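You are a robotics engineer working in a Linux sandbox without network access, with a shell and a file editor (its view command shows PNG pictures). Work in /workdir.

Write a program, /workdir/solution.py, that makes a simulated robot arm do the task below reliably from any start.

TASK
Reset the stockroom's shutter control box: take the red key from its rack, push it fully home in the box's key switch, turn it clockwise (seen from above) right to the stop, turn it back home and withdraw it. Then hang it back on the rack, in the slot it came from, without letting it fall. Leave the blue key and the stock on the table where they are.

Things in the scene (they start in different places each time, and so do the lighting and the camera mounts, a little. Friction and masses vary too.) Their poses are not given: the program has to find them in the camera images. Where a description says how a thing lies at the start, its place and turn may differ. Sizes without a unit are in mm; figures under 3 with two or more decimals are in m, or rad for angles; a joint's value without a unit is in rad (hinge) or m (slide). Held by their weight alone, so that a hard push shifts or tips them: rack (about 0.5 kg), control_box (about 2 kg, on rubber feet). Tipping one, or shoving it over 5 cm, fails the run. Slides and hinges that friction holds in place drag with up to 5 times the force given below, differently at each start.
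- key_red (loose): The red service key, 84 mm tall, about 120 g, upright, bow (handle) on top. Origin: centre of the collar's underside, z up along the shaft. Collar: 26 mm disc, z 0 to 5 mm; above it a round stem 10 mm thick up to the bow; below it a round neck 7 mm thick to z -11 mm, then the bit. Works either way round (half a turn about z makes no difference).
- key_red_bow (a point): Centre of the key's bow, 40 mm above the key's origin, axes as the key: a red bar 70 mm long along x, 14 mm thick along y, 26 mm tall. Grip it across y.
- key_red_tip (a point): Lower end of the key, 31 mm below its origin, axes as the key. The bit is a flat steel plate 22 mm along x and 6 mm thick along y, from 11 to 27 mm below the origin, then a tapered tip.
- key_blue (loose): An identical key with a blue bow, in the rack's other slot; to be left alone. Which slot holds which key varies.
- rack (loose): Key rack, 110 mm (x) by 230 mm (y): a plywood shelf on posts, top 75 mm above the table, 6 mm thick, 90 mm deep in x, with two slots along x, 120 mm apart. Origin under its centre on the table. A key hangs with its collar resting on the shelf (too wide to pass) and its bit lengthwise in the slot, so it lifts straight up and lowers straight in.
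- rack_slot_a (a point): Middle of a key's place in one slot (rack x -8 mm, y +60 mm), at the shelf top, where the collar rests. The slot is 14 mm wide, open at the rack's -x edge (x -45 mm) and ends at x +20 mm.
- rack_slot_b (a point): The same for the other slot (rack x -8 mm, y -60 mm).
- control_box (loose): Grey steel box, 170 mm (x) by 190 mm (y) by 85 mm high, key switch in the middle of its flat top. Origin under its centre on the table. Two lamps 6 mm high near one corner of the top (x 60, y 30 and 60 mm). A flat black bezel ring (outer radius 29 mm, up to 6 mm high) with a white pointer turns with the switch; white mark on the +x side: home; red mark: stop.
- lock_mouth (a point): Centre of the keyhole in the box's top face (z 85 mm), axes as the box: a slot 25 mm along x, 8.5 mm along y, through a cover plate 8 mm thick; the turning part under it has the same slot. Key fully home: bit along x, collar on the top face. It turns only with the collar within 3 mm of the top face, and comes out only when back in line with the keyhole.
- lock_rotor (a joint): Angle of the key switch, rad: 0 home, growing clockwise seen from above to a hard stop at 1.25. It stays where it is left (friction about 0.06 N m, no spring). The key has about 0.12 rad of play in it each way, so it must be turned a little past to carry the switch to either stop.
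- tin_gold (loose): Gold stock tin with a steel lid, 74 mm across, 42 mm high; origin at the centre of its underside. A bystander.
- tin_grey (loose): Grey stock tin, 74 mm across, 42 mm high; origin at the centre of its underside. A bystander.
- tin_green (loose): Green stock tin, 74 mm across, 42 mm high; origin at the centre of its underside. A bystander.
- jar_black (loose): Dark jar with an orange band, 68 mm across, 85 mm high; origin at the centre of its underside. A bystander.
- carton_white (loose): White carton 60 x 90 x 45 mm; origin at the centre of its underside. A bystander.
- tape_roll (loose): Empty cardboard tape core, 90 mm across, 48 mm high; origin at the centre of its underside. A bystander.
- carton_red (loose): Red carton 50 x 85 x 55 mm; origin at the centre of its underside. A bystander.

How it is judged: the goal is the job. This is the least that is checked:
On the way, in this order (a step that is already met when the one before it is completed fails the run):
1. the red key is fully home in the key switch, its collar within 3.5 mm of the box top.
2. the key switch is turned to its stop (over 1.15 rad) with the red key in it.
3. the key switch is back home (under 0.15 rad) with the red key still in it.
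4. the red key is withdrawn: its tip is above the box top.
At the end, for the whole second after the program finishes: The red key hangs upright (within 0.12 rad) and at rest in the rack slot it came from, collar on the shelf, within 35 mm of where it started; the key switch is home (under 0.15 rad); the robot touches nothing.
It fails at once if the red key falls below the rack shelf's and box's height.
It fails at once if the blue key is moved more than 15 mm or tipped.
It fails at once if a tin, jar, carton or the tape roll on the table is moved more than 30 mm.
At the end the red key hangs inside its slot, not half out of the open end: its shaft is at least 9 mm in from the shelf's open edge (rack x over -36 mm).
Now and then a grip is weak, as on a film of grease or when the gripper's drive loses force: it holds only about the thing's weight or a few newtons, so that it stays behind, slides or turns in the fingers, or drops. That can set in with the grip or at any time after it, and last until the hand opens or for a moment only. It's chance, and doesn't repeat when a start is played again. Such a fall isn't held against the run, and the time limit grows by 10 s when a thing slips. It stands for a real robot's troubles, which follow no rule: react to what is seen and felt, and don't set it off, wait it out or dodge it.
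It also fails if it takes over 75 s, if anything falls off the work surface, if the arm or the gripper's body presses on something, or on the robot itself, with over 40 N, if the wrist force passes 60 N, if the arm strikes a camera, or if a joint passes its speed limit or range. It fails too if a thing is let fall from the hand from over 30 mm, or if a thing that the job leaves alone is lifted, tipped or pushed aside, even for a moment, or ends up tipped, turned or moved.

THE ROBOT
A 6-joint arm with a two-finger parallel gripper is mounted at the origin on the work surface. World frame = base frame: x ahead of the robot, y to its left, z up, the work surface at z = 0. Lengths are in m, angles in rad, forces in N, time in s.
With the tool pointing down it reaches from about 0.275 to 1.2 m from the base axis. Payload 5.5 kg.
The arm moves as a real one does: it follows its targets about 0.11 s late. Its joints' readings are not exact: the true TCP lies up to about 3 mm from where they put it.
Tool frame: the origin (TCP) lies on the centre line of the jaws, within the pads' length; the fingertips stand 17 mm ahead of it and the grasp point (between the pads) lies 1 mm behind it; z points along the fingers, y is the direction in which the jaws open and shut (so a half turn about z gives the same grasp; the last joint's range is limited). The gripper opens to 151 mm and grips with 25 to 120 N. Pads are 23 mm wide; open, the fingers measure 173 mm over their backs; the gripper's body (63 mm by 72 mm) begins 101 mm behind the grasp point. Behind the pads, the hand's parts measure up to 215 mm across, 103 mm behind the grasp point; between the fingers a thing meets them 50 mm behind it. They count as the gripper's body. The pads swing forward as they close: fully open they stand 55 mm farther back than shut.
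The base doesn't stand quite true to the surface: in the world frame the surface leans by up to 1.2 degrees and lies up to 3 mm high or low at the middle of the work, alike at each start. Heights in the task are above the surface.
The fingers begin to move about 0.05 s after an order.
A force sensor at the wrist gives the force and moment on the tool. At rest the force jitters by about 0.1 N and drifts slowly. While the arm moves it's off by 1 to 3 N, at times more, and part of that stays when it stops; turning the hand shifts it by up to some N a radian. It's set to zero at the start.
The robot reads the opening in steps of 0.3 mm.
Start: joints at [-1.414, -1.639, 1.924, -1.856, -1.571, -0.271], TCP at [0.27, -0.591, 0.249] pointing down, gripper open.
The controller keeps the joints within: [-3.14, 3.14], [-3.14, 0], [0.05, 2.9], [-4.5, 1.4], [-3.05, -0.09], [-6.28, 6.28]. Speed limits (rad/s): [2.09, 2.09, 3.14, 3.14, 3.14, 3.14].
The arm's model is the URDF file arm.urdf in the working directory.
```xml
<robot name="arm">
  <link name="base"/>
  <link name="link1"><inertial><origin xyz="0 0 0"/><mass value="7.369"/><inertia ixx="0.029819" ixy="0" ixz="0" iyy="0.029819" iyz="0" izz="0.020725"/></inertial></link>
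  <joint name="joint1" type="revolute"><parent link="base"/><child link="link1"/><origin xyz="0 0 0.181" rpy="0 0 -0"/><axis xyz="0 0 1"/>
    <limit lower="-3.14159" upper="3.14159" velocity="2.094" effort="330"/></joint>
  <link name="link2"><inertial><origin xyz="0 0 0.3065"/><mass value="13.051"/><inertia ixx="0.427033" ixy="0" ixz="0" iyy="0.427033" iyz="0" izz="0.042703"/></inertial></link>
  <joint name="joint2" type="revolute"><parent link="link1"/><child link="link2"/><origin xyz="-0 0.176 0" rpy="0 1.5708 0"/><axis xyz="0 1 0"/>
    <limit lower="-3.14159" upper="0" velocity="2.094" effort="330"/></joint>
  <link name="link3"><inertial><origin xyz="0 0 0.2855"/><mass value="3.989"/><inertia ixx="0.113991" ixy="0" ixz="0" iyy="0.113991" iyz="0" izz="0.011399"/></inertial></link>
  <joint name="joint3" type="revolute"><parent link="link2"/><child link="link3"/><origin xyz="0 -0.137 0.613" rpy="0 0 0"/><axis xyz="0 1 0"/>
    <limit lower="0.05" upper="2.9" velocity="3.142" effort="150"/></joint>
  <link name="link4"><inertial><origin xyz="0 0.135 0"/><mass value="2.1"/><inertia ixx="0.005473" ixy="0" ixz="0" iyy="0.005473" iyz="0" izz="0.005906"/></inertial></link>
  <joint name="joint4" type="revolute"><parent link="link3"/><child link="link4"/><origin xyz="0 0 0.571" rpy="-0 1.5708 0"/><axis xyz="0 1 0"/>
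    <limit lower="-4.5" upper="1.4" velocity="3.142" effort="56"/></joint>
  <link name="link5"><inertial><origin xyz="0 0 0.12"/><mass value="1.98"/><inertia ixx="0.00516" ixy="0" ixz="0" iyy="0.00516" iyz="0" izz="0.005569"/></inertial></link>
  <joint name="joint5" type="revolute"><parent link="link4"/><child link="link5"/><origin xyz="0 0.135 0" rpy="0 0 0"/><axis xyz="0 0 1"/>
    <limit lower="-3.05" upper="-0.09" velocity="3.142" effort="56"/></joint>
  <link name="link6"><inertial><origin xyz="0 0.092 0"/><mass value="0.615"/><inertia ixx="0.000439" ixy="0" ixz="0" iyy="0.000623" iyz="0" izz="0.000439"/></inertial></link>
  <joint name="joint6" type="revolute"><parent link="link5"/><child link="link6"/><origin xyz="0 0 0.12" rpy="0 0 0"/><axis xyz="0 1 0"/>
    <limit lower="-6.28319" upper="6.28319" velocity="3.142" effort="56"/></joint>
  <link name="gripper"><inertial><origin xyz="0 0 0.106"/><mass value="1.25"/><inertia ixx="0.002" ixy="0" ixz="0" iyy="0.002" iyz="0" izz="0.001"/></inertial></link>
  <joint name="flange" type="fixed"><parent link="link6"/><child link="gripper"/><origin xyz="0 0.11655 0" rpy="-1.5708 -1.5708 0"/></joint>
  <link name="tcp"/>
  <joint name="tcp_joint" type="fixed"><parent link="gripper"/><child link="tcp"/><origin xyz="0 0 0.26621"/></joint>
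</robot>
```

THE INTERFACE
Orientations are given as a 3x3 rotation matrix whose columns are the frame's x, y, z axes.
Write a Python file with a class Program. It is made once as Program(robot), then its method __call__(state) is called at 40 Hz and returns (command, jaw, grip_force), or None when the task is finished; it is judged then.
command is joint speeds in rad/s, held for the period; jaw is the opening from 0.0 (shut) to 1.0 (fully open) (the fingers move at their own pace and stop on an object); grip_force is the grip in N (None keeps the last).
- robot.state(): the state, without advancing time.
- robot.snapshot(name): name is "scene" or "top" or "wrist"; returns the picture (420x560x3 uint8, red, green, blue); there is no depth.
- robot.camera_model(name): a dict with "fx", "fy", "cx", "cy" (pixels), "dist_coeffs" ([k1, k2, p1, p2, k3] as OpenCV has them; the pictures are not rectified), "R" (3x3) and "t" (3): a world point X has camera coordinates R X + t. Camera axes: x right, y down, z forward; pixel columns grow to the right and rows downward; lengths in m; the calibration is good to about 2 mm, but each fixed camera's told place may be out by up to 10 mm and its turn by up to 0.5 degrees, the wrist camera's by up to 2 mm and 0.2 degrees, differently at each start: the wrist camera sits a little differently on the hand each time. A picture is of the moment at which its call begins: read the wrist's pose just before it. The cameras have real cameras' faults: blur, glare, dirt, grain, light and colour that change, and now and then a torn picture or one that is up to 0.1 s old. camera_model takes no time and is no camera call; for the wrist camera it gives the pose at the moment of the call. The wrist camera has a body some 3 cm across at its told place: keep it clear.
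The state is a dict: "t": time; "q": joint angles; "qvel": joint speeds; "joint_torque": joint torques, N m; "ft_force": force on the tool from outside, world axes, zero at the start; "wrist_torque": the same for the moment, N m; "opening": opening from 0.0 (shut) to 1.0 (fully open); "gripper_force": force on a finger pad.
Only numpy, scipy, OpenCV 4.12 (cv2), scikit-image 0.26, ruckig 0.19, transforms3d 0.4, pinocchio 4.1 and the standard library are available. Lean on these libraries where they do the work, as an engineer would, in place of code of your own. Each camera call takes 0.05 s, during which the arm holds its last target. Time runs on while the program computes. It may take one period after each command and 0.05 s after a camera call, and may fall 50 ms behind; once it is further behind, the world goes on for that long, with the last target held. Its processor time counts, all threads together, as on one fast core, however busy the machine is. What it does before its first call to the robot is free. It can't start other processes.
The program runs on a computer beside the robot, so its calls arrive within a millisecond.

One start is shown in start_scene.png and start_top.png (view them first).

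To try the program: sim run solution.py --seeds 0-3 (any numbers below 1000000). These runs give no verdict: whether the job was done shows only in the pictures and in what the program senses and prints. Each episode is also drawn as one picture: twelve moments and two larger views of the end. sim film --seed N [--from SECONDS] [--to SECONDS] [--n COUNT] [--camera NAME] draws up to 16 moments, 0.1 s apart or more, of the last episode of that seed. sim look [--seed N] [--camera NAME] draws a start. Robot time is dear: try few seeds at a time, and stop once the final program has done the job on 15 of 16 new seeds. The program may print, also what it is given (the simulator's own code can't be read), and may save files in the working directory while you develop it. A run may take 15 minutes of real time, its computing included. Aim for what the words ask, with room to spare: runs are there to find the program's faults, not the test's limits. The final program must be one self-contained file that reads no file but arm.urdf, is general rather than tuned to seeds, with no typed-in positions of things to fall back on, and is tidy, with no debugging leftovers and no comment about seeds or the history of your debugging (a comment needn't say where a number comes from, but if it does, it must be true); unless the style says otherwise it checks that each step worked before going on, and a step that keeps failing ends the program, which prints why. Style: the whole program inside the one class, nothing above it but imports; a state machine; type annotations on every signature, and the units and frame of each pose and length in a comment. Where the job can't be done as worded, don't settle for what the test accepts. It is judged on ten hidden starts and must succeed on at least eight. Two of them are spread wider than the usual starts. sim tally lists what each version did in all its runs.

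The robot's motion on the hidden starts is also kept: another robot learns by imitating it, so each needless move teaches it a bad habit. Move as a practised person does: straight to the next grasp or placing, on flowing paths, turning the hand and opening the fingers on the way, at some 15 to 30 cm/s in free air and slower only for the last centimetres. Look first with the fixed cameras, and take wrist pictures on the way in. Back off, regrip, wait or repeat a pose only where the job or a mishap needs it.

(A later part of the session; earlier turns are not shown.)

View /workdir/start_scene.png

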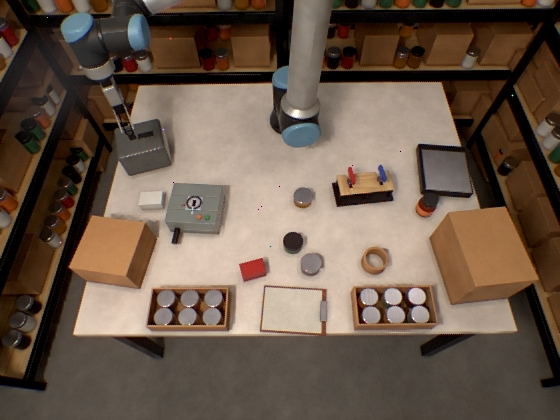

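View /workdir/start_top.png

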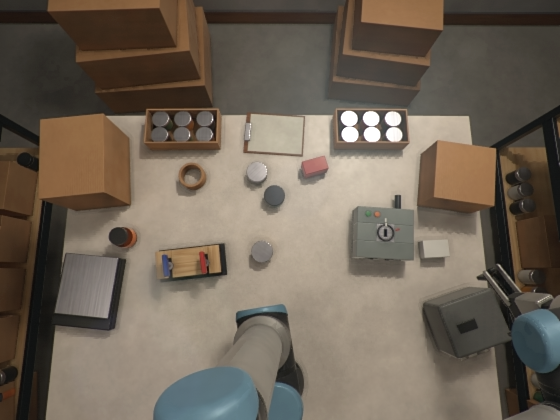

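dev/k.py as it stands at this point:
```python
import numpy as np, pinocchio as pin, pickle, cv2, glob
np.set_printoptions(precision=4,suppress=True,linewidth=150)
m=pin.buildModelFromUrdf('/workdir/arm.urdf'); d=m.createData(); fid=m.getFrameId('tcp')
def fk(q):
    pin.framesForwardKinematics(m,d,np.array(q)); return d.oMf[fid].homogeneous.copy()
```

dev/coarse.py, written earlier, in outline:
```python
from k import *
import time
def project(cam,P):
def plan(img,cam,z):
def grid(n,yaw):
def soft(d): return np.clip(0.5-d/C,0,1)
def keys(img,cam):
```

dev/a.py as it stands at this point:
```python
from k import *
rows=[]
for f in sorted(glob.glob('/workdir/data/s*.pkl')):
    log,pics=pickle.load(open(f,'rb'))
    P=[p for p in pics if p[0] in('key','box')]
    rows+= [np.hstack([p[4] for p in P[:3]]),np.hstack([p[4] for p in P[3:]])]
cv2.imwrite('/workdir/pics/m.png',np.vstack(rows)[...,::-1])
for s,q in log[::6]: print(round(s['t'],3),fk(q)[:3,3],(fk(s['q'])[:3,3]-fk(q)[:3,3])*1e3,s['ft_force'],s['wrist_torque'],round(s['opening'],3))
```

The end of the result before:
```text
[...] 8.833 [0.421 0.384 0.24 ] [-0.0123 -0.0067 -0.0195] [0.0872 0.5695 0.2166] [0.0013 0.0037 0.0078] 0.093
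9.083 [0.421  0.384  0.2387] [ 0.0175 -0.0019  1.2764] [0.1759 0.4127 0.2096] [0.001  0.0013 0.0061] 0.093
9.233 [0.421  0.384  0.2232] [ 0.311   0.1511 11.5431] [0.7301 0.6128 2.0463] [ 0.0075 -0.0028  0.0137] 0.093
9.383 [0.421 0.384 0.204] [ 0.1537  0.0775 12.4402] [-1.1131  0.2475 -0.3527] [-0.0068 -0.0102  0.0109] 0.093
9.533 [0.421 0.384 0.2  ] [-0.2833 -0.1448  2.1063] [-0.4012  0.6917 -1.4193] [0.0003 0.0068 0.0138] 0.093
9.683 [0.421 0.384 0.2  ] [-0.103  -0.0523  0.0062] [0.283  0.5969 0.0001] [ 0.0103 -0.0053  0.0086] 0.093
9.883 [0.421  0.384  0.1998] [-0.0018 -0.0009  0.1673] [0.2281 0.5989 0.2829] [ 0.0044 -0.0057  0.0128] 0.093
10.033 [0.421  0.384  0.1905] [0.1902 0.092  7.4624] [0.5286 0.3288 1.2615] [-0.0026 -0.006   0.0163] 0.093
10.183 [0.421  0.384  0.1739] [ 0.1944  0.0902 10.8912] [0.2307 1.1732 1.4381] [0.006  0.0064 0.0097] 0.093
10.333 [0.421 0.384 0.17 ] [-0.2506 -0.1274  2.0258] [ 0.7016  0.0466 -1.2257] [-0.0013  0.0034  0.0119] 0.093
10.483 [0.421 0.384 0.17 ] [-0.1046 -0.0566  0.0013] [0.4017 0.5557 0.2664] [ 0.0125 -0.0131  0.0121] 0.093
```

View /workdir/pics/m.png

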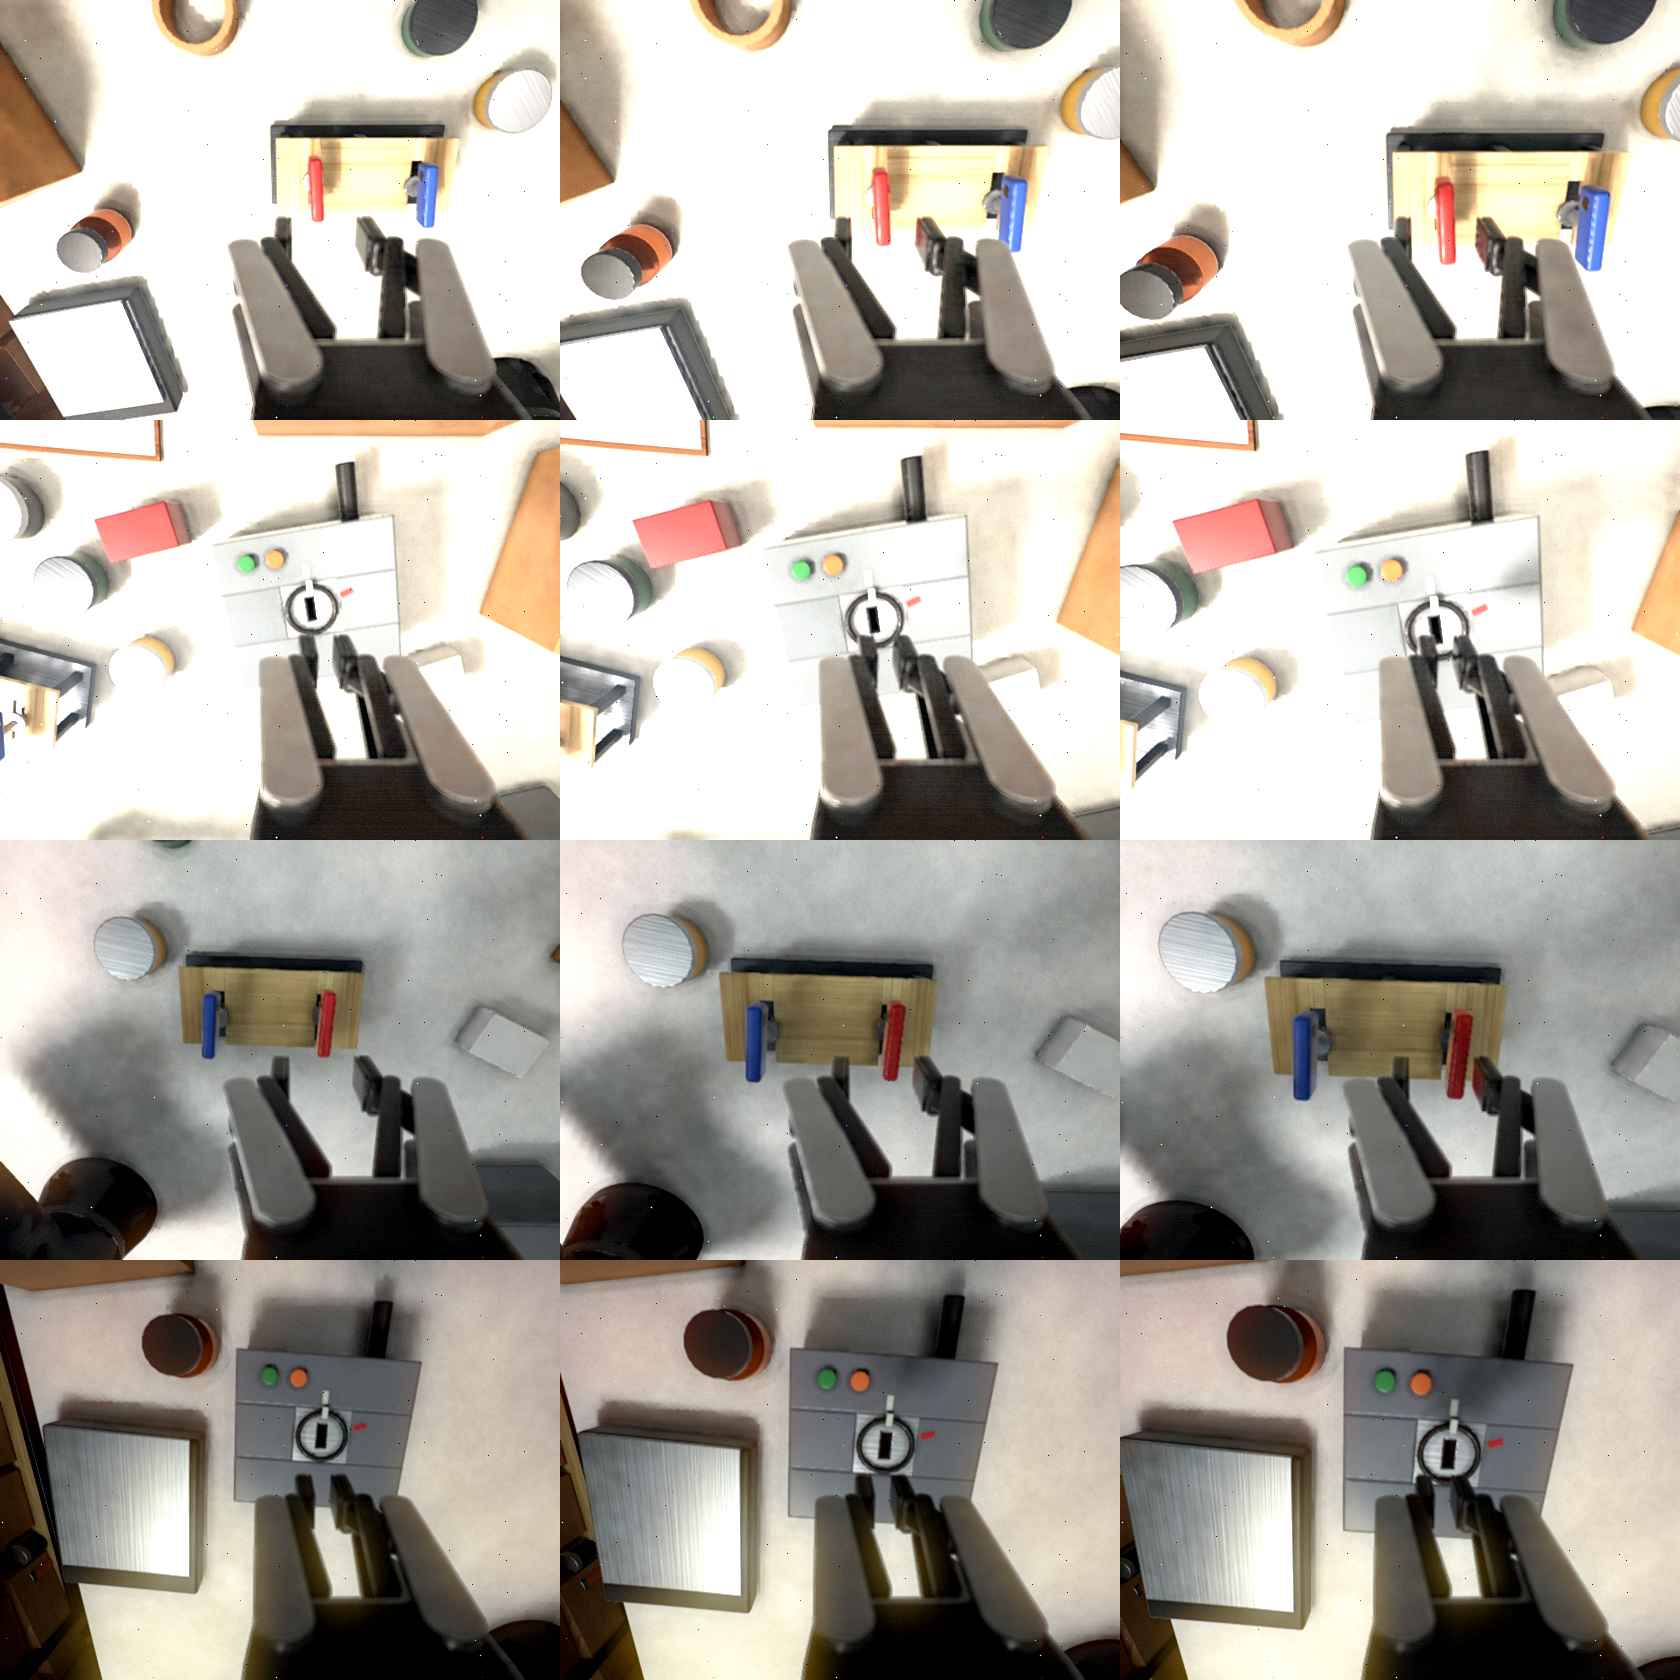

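```bash
cd /workdir/dev; cat > a.py <<'E'
from k import *
from coarse import project
rows=[]
for f,(kx,ky,bx,by) in zip(sorted(glob.glob('/workdir/data/s*.pkl')),[(.52,.21,.631,-.282),(.439,-.228,.421,.384)]):
    log,pics=pickle.load(open(f,'rb'))
    P=[p for p in pics if p[0] in('key','box')]
    r=[]
    for i,X in ((1,(kx,ky,.11)),(2,(kx,ky,.11)),(3,(bx,by,.085)),(4,(bx,by,.085))):
        u,v=project(P[i][3],np.array(X)).astype(int)
        r.append(cv2.resize(P[i][4][v-75:v+55,u-48:u+48],None,fx=5,fy=5,interpolation=cv2.INTER_CUBIC))
    rows.append(np.hstack(r))
cv2.imwrite('/workdir/pics/m.png',np.vstack(rows)[...,::-1])
cv2.imwrite('/workdir/pics/z.png',np.hstack([p[4] for p in pics if p[0]=='moving'][-5:-2])[...,::-1])
E
python a.py
```

View /workdir/pics/m.png

View /workdir/pics/z.png

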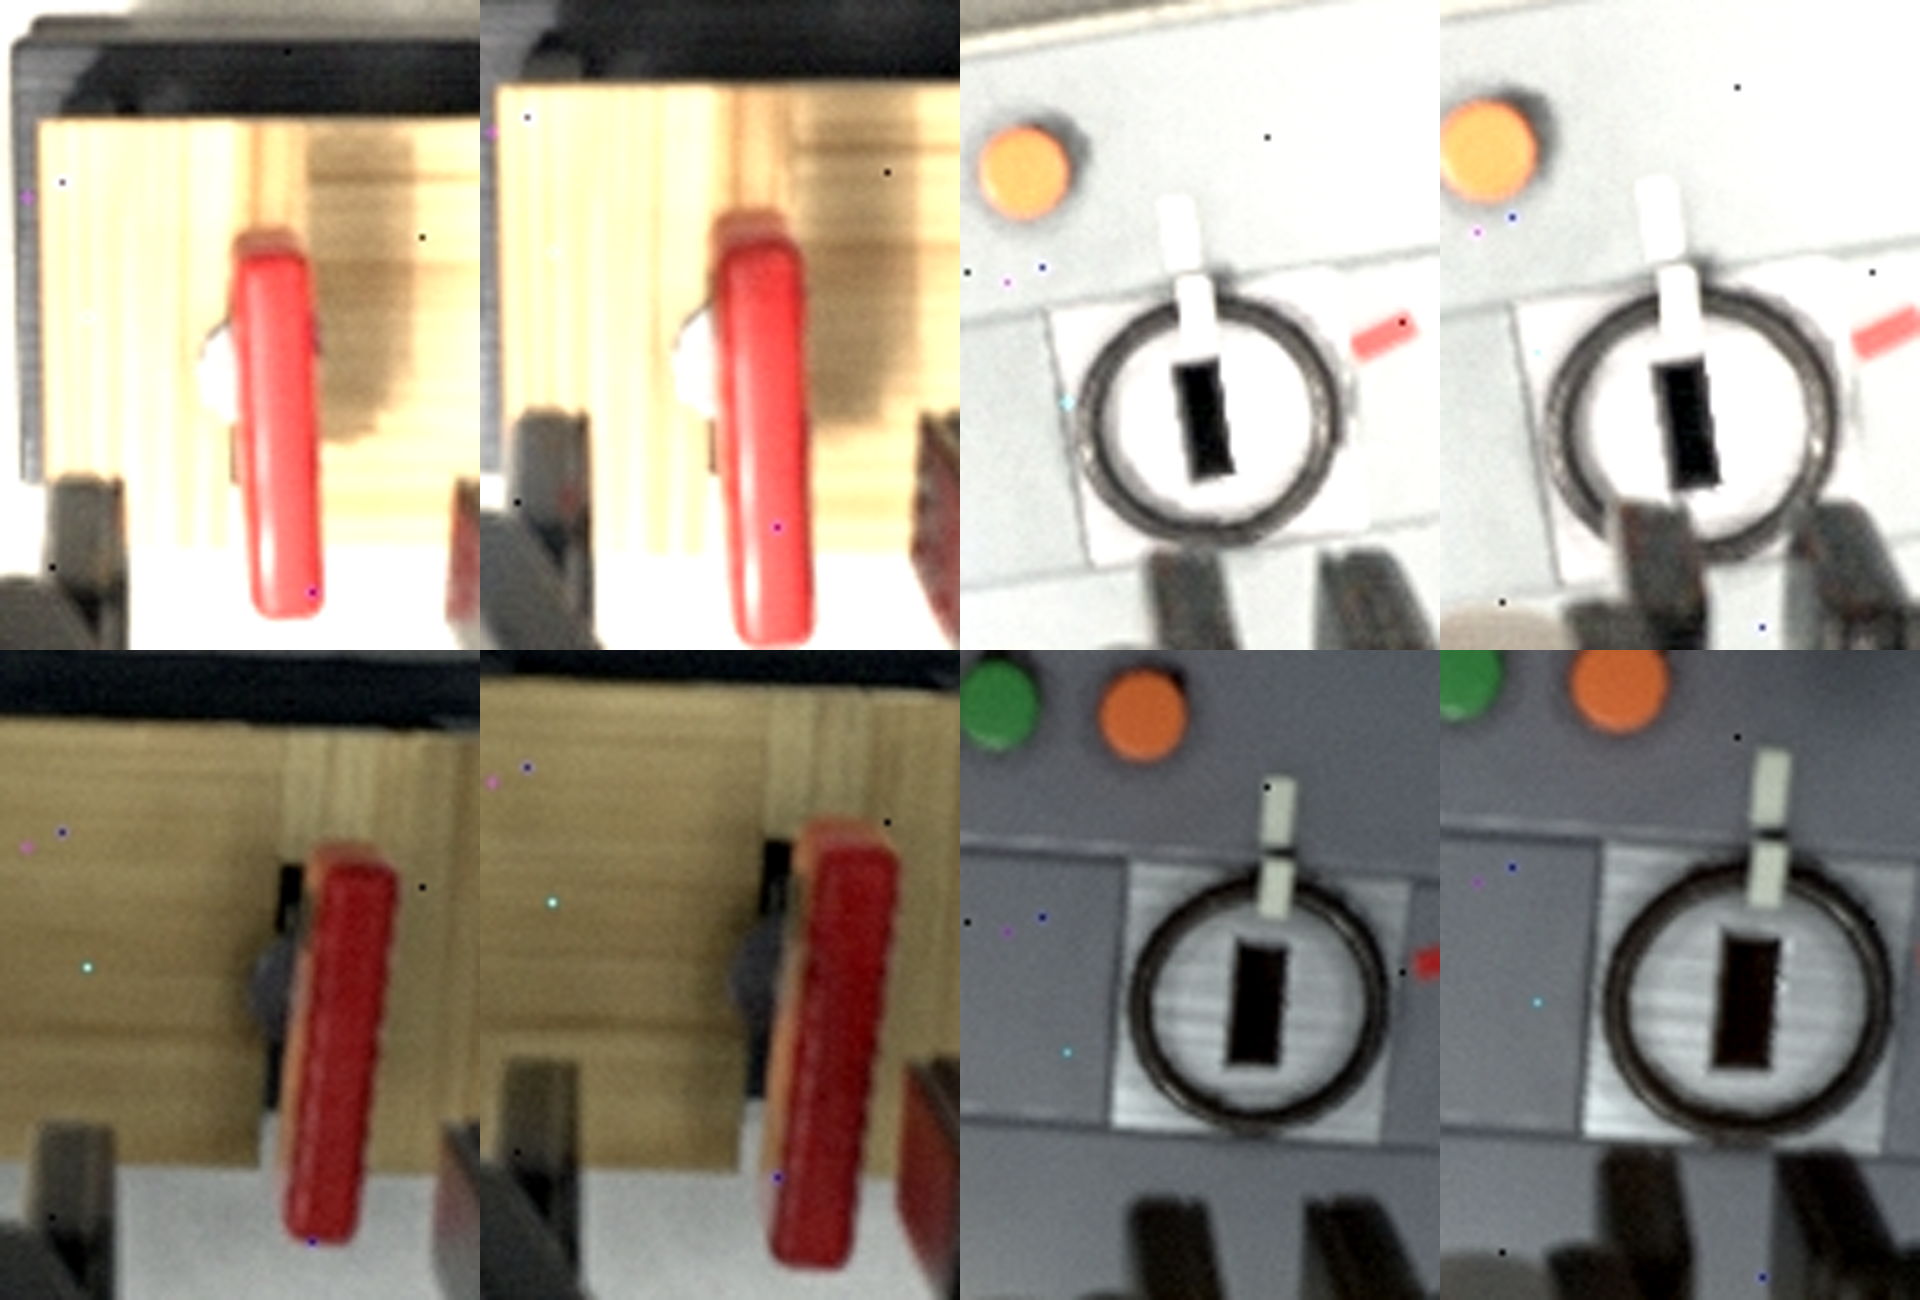

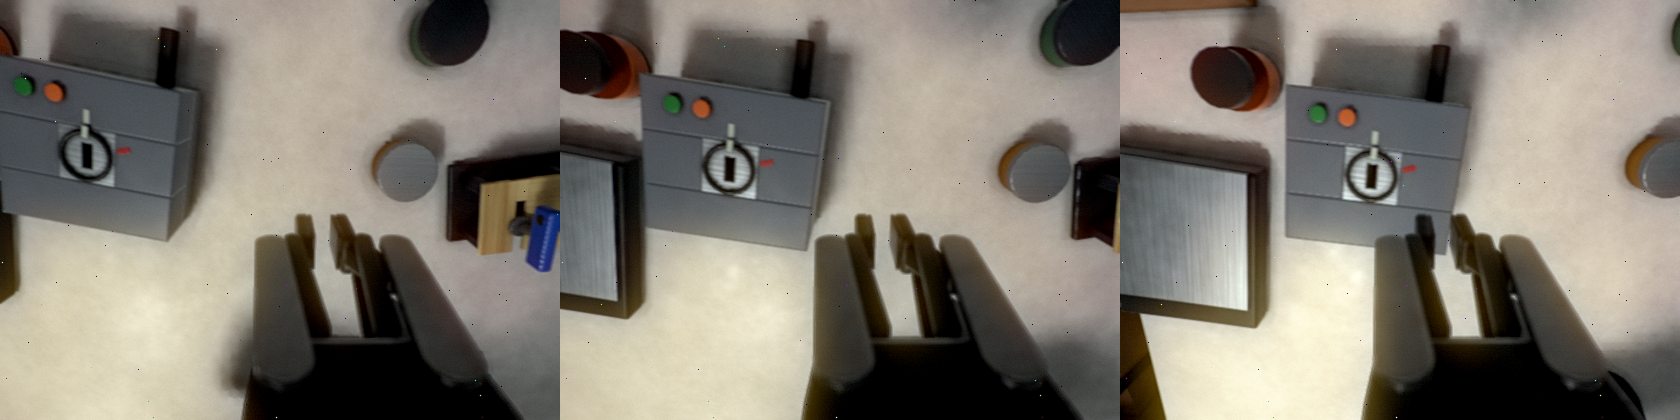

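```bash
cd /workdir; cat > dev/vis.py <<'E'
import itertools
import cv2
import numpy as np
from numpy import ndarray
from scipy.optimize import least_squares
from scipy.spatial.transform import Rotation
class V:
    def __init__(self):
        cv2.setNumThreads(1)
        ball = Rotation.create_group("I").apply([0.3, 0.5, 0.81])
        corners = np.array(list(itertools.product((-1, 1), repeat=3))) * (np.array([.035,.007,.013]) - 0.0025)
        self.bow_model = [("red", (corners[:, None] + 0.0025 * ball).reshape(-1, 3) + [0, 0, .04])]
        a = np.linspace(0, 2*np.pi, 32, endpoint=False)
        def drum(x,y,r,zs): return np.vstack([np.c_[x+r*np.cos(a), y+r*np.sin(a), np.full(32,z)] for z in zs])
        self.lock_model = [("dark", np.array(list(itertools.product((-.0125,.0125),(-.00425,.00425),(0,))))),
            ("dark", drum(0,0,.029,(.003,))), ("light", drum(0,0,.0235,(.003,))),
            ("green", drum(.06,.06,.009,(0.001,.005))), ("amber", drum(.06,.03,.009,(0.001,.005)))]
    @staticmethod
    def frame(pose):
        T=np.eye(4); T[:3,3]=pose[:3]; T[:3,:3]=Rotation.from_euler("ZYX",pose[3:6]).as_matrix(); return T
    @staticmethod
    def project(cam,P):
        X=P@cam['R'].T+cam['t']
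        x,y=X[...,0]/X[...,2],X[...,1]/X[...,2]
        k1,k2,p1,p2,k3=cam['dist_coeffs']; r=np.minimum(x*x+y*y,2); g=1+r*(k1+r*(k2+r*k3))
        return np.stack([cam['fx']*(x*g+2*p1*x*y+p2*(r+2*x*x))+cam['cx'],cam['fy']*(y*g+p1*(r+2*y*y)+2*p2*x*y)+cam['cy']],-1)
    @staticmethod
    def tint(rgb,name):
        r,g,b=np.moveaxis(rgb.astype(np.float32),-1,0); tot=r+g+b+40
        if name=="red": return np.clip((r-g-np.abs(g-b))/tot,0,0.15)/0.15
        if name=="blue": return np.clip((b-np.maximum(r,g))/tot,0,0.15)/0.15
        if name=="green": return (g-(r+b)/2)/tot/0.15
        if name=="amber": return (r-b)/tot/0.25
        return (1 if name=="light" else -1)*np.log(tot)
    def edges(self,img,cam,model,pose,reach):
        T=self.frame(pose); out=[]
        off=np.arange(-reach,reach+.01,.5)
        for part,(name,cloud) in enumerate(model):
            uv=self.project(cam,cloud@T[:3,:3].T+T[:3,3])
            h=cv2.convexHull(uv.astype(np.float32),returnPoints=False)[:,0]; h=np.r_[h,h[0]]
            d=np.diff(uv[h],axis=0); L=np.linalg.norm(d,axis=1); arc=np.r_[0,np.cumsum(L)]
            s=np.arange(1,arc[-1],2.0); i=np.searchsorted(arc,s)-1; f=((s-arc[i])/L[i])[:,None]
            P=cloud[h[i]]*(1-f)+cloud[h[i+1]]*f
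            n=np.c_[d[i,1],-d[i,0]]/L[i,None]
            p=self.project(cam,P@T[:3,:3].T+T[:3,3])
            line=(p[:,None]+off[:,None]*n[:,None]).astype(np.float32)
            prof=self.tint(cv2.remap(img,line,None,cv2.INTER_LINEAR),name)
            g=cv2.GaussianBlur(prof[:,:-2]-prof[:,2:],(7,1),1.2,borderType=cv2.BORDER_REPLICATE)
            k=g[:,1:-1].argmax(1)+1; r=np.arange(len(k)); a,b,c=g[r,k-1],g[r,k],g[r,k+1]
            ok=(b>0.05)&(b>=a)&(b>=c)
            e=off[k+1]+0.25*(a-c)/np.minimum(a-2*b+c,-1e-6)
            out.append(np.c_[P,n,p+e[:,None]*n,np.full(len(k),part),ok])
        return np.vstack(out)
    def solve(self,views,pose,sig,parts):
        def res(x):
            T=self.frame(pose+x[:6]*sig); r=[]
            for cam,e in views:
                p=self.project(cam,e[:,:3]@T[:3,:3].T+T[:3,3])
                r.append(((p-e[:,5:7])*e[:,3:5]).sum(1)+x[6:][e[:,7].astype(int)])
            return np.concatenate(r+[0.5*x])
        s=least_squares(res,np.zeros(6+parts),loss='cauchy',f_scale=0.6,max_nfev=8)
        return pose+s.x[:6]*sig,s.x[6:],s.fun[:-6-parts]
E
cat > dev/a.py <<'E'
from k import *
from vis import V
import time
v=V();rows=[]
for f,(kx,ky,kyaw,bx,by,byaw) in zip(sorted(glob.glob('/workdir/data/s*.pkl')),[(.52,.21,-.3,.631,-.282,.16),(.439,-.228,.3,.421,.384,-.07)]):
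    log,pics=pickle.load(open(f,'rb'))
    r=[]
    for tag,n,s,cam,im in [p for p in pics if p[0]=='key']+[p for p in pics if p[0]=='moving'][-4:-1]+[p for p in pics if p[0]=='box'][:2]:
        img=cv2.medianBlur(im,3).astype(np.float32)
        model=v.bow_model if tag=='key' else v.lock_model
        pose=np.array([kx,ky,.075,kyaw,0,0] if tag=='key' else [bx,by,.085,byaw,0,0])
        if tag!='key':
            best=0
            for dx in np.arange(-.016,.017,.004):
              for dy in np.arange(-.016,.017,.004):
                p=pose+[dx,dy,0,0,0,0]; e=v.edges(img,cam,model,p,3); sc=e[:,8].sum()
                if sc>best: best,bp=sc,p
            pose=bp
        t=time.time()
        for reach in ((14,6,3,3) if tag=='key' else (4,3,3)):
            e=v.edges(img,cam,model,pose,reach); e=e[e[:,8]>0]
            pose,sw,res=v.solve([(cam,e)],pose,np.array([.02,.02,.005,.3,0,0]),len(model))
        print(tag,pose[:4],sw,len(e),np.median(abs(res)).round(2),round(time.time()-t,3))
        u,w=v.project(cam,pose[:3]+[.02,0,.02]).astype(int); u=max(u,60)
        z=cv2.resize(im[w-60:w+70,u-60:u+40],None,fx=4,fy=4,interpolation=cv2.INTER_CUBIC)
        for p in e[:,5:7]: cv2.circle(z,tuple(((p-[u-60,w-60]+.5)*4).astype(int)),1,(0,255,255),-1)
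        r.append(z)
    rows+=[np.hstack(r[:4]),np.hstack(r[4:])]
cv2.imwrite('/workdir/pics/m.png',np.vstack(rows)[...,::-1])
E
cd dev; python a.py
```

View /workdir/pics/m.png

```text
key [ 0.5034  0.2069  0.0484 -0.2403] [0.3865] 73 0.31 0.036
key [ 0.5077  0.2062  0.0643 -0.2328] [-0.3605] 90 0.34 0.026
key [ 0.5087  0.2062  0.0685 -0.2297] [-0.6549] 100 0.29 0.023
moving [ 0.6212 -0.284   0.0847  0.154 ] [-0.2078  0.0751 -0.5931 -0.689  -0.1911] 246 0.28 0.032
moving [ 0.6214 -0.2837  0.0851  0.1558] [-0.5578 -0.4469 -0.1732 -0.4676  0.5781] 235 0.22 0.041
moving [ 0.622  -0.2834  0.0868  0.1598] [-0.1852 -0.5571 -0.1986 -0.6147  0.7135] 214 0.23 0.037
box [ 0.6218 -0.2832  0.0868  0.1581] [-0.4042 -0.2237 -0.367  -0.5863  0.3483] 212 0.21 0.026
box [ 0.6218 -0.2833  0.0874  0.1576] [-0.4913 -0.1782 -0.4461 -0.7922  0.355 ] 221 0.21 0.031
key [ 0.441  -0.2448  0.0698  0.2349] [-0.3991] 79 0.19 0.024
key [ 0.44   -0.2261  0.075   0.2747] [0.] 0 nan 0.009
key [ 0.4412 -0.2264  0.075   0.2445] [0.0001] 6 0.09 0.018
moving [ 0.4259  0.3723  0.0806 -0.0599] [-0.0991 -0.6209  0.1059 -0.659   0.1395] 219 0.29 0.029
moving [ 0.4257  0.3719  0.0804 -0.0618] [ 0.0132 -0.7293  0.1195 -0.5441  0.2526] 221 0.26 0.029
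moving [ 0.4256  0.3716  0.0809 -0.0667] [ 0.3405 -0.5743  0.0337 -0.3109  0.3092] 211 0.19 0.03
box [ 0.4256  0.3717  0.0815 -0.0678] [ 0.5372 -0.4768 -0.141  -0.3589  0.2352] 216 0.17 0.028
box [ 0.4256  0.3716  0.0819 -0.0678] [ 0.7101 -0.4517 -0.3091 -0.3818  0.2805] 236 0.2 0.031
numpy/_core/fromnumeric.py:3860: RuntimeWarning: Mean of empty slice.
  return _methods._mean(a, axis=axis, dtype=dtype,
numpy/_core/_methods.py:144: RuntimeWarning: invalid value encountered in scalar divide
  ret = ret.dtype.type(ret / rcount)
Traceback (most recent call last):
  File "/workdir/dev/a.py", line 29, in <module>
    cv2.imwrite('/workdir/pics/m.png',np.vstack(rows)[...,::-1])
                                      ~~~~~~~~~^^^^^^
ValueError: all the input array dimensions except for the concatenation axis must match exactly, but along dimension 1, the array at index 0 has size 1520 and the array at index 1 has size 1600
```

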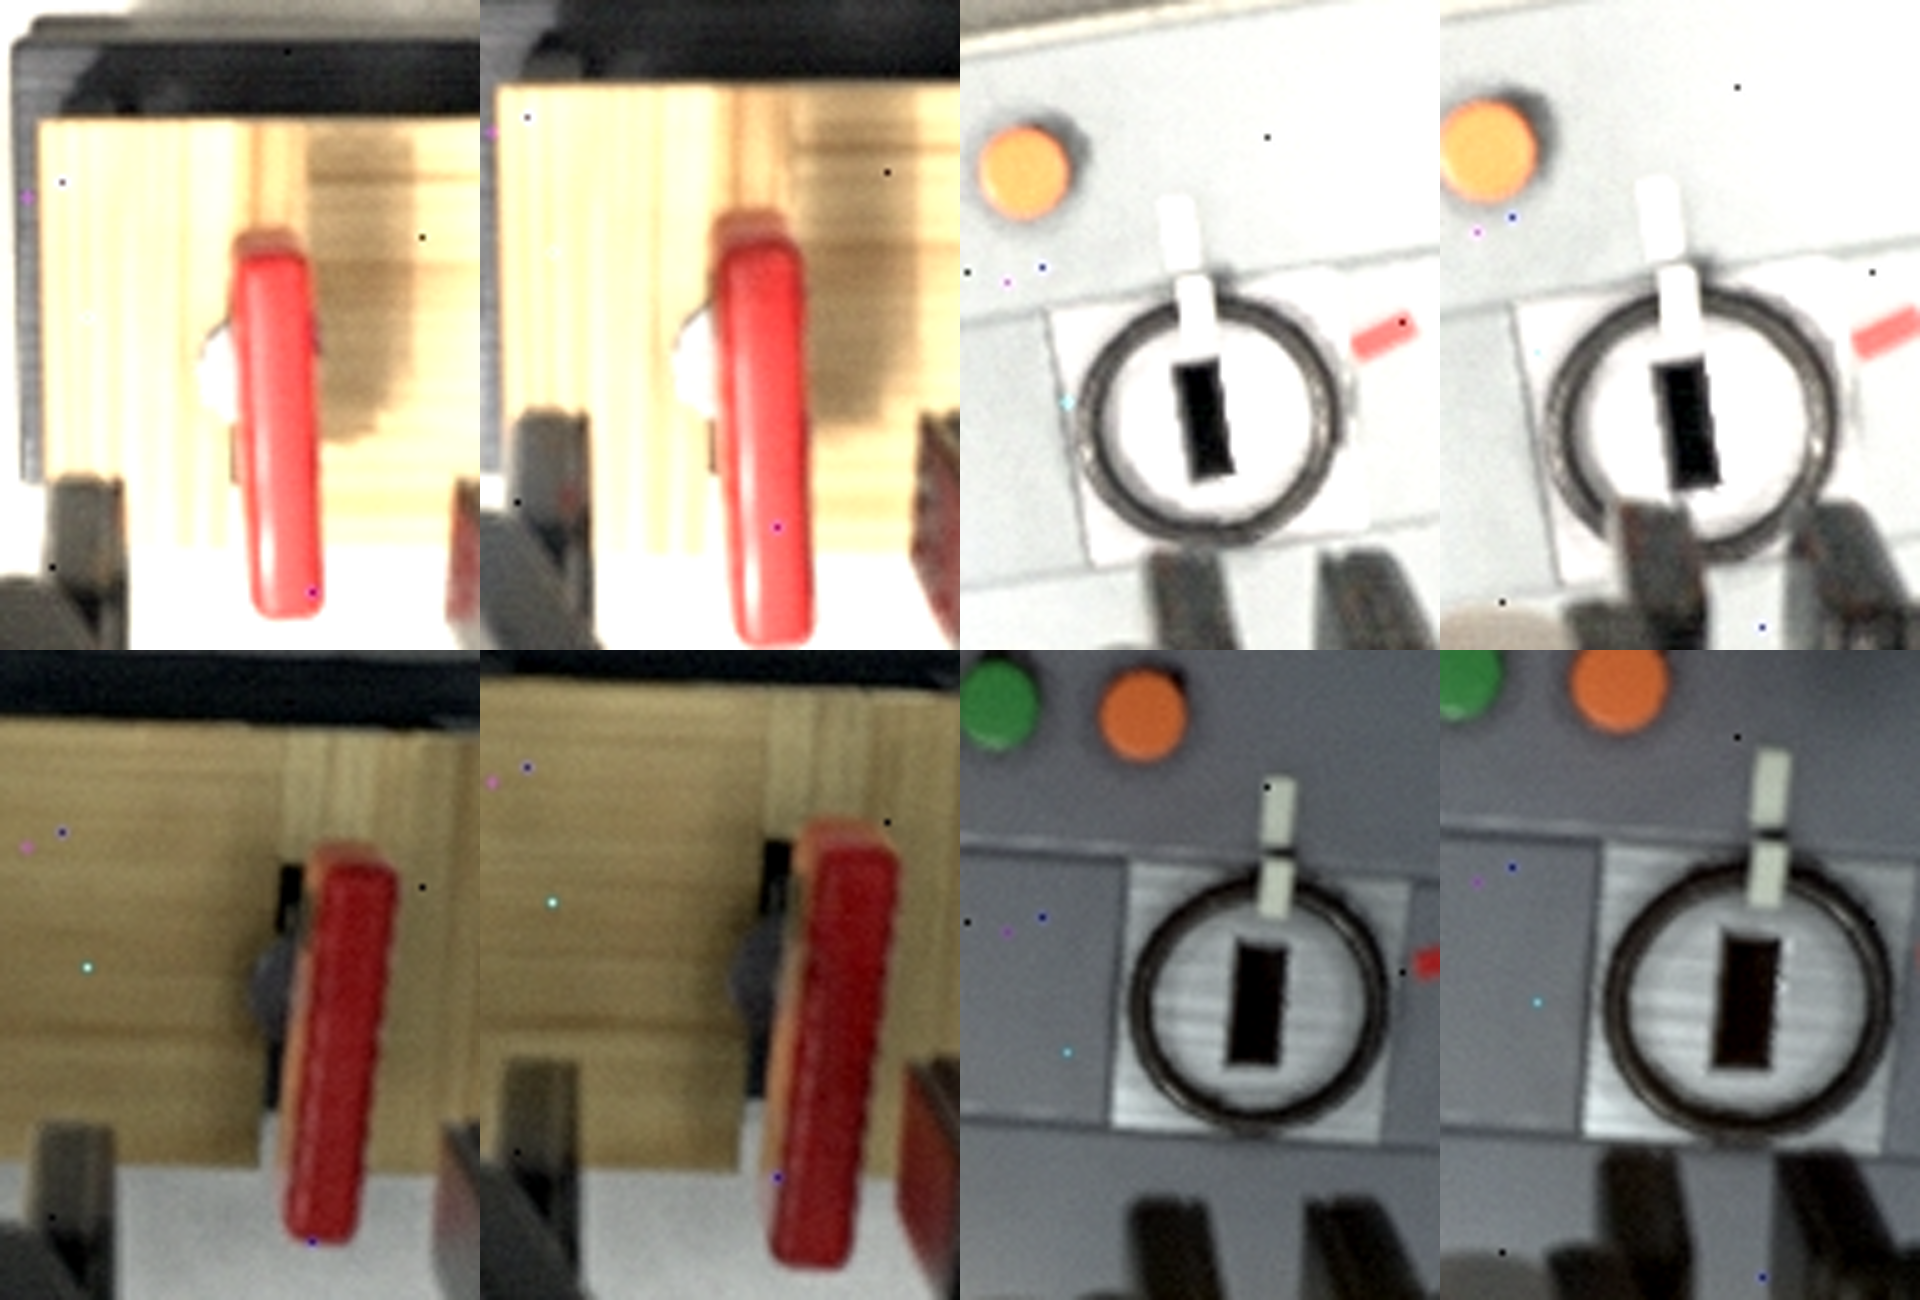

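```bash
cd /workdir/dev; cat > a.py <<'E'
from k import *
from vis import V
v=V();rows=[]
for f,P0 in zip(sorted(glob.glob('/workdir/data/s*.pkl')),[(.51,.206,.075,-.23,0,0),(.441,-.2448,.072,.235,0,0)]):
    log,pics=pickle.load(open(f,'rb'))
    tag,n,s,cam,im=[p for p in pics if p[0]=='key'][2]
    T=v.frame(np.array(P0)); uv=v.project(cam,v.bow_model[0][1]@T[:3,:3].T+T[:3,3]); u,w=uv.mean(0).astype(int)
    c=im[w-55:w+55,u-25:u+25]; r,g,b=np.moveaxis(c.astype(float),-1,0); tot=r+g+b+40
    print(c[4:24,25].T); print(c[60,12:38].T)
    maps=[c]+[np.repeat(np.clip(x*255,0,255).astype(np.uint8)[...,None],3,2) for x in (v.tint(c,'red'),(r-g)/tot/.3,(r-g)/(r+g+20)/.4,(r-g-0.5*(g-b))/tot/.25)]
    z=[cv2.resize(x,None,fx=7,fy=7,interpolation=cv2.INTER_NEAREST) for x in maps]
    for x in z: cv2.polylines(x,[((cv2.convexHull(uv.astype(np.float32))-[u-25,w-55]+.5)*7).astype(np.int32)],True,(0,255,255))
    rows.append(np.hstack(z))
cv2.imwrite('/workdir/pics/m.png',np.vstack(rows)[...,::-1])
E
python a.py
```

View /workdir/pics/m.png

```text
[[255 255 255 255 255 255 255 234 201 193 196 200 185 176 166 170 186 202 217 230]
 [238 234 233 232 226 224 202 168 127 113 115 117  99  79  58  50  55  59  63  71]
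 [169 166 164 164 160 160 143 116  84  79  87  95  83  68  50  43  48  52  59  65]]
[[255 255 250 190 246 255 255 255 255 255 255 255 255 255 255 255 255 255 255 255 230 193 209 248 255 255]
 [255 253 216 144 172 165 135 105 128 197 208 184 139 116 112 107  97  95  97  80  58  48 105 181 233 252]
 [202 194 166 105 139 133 109  88 117 189 197 174 131 111 105  99  89  88  92  76  55  40  81 139 177 189]]
[[140 133 129 132 132 128 129 127 127 131 135 132 135 116 107 107 101 107 104 109]
 [129 123 119 120 116 104  92  77  69  71  71  63  60  38  23  22  18  23  23  28]
 [ 92  85  83  85  83  72  64  51  47  52  58  54  52  31  19  19  15  20  19  24]]
[[ 19  72 131 155 160 144 127 104 109 111 104 103  92  96  97  92  92  87  85  84  80  69  99 108 117 111]
 [ 12  50  95 109 108  84  54  22  26  31  28  27  16  20  20  12  11   3   0   3   7  10  56  80  99  97]
 [ 11  38  69  76  75  55  36  15  26  32  28  26  15  18  19  11   8   2   2   4   8   7  44  60  72  65]]
```

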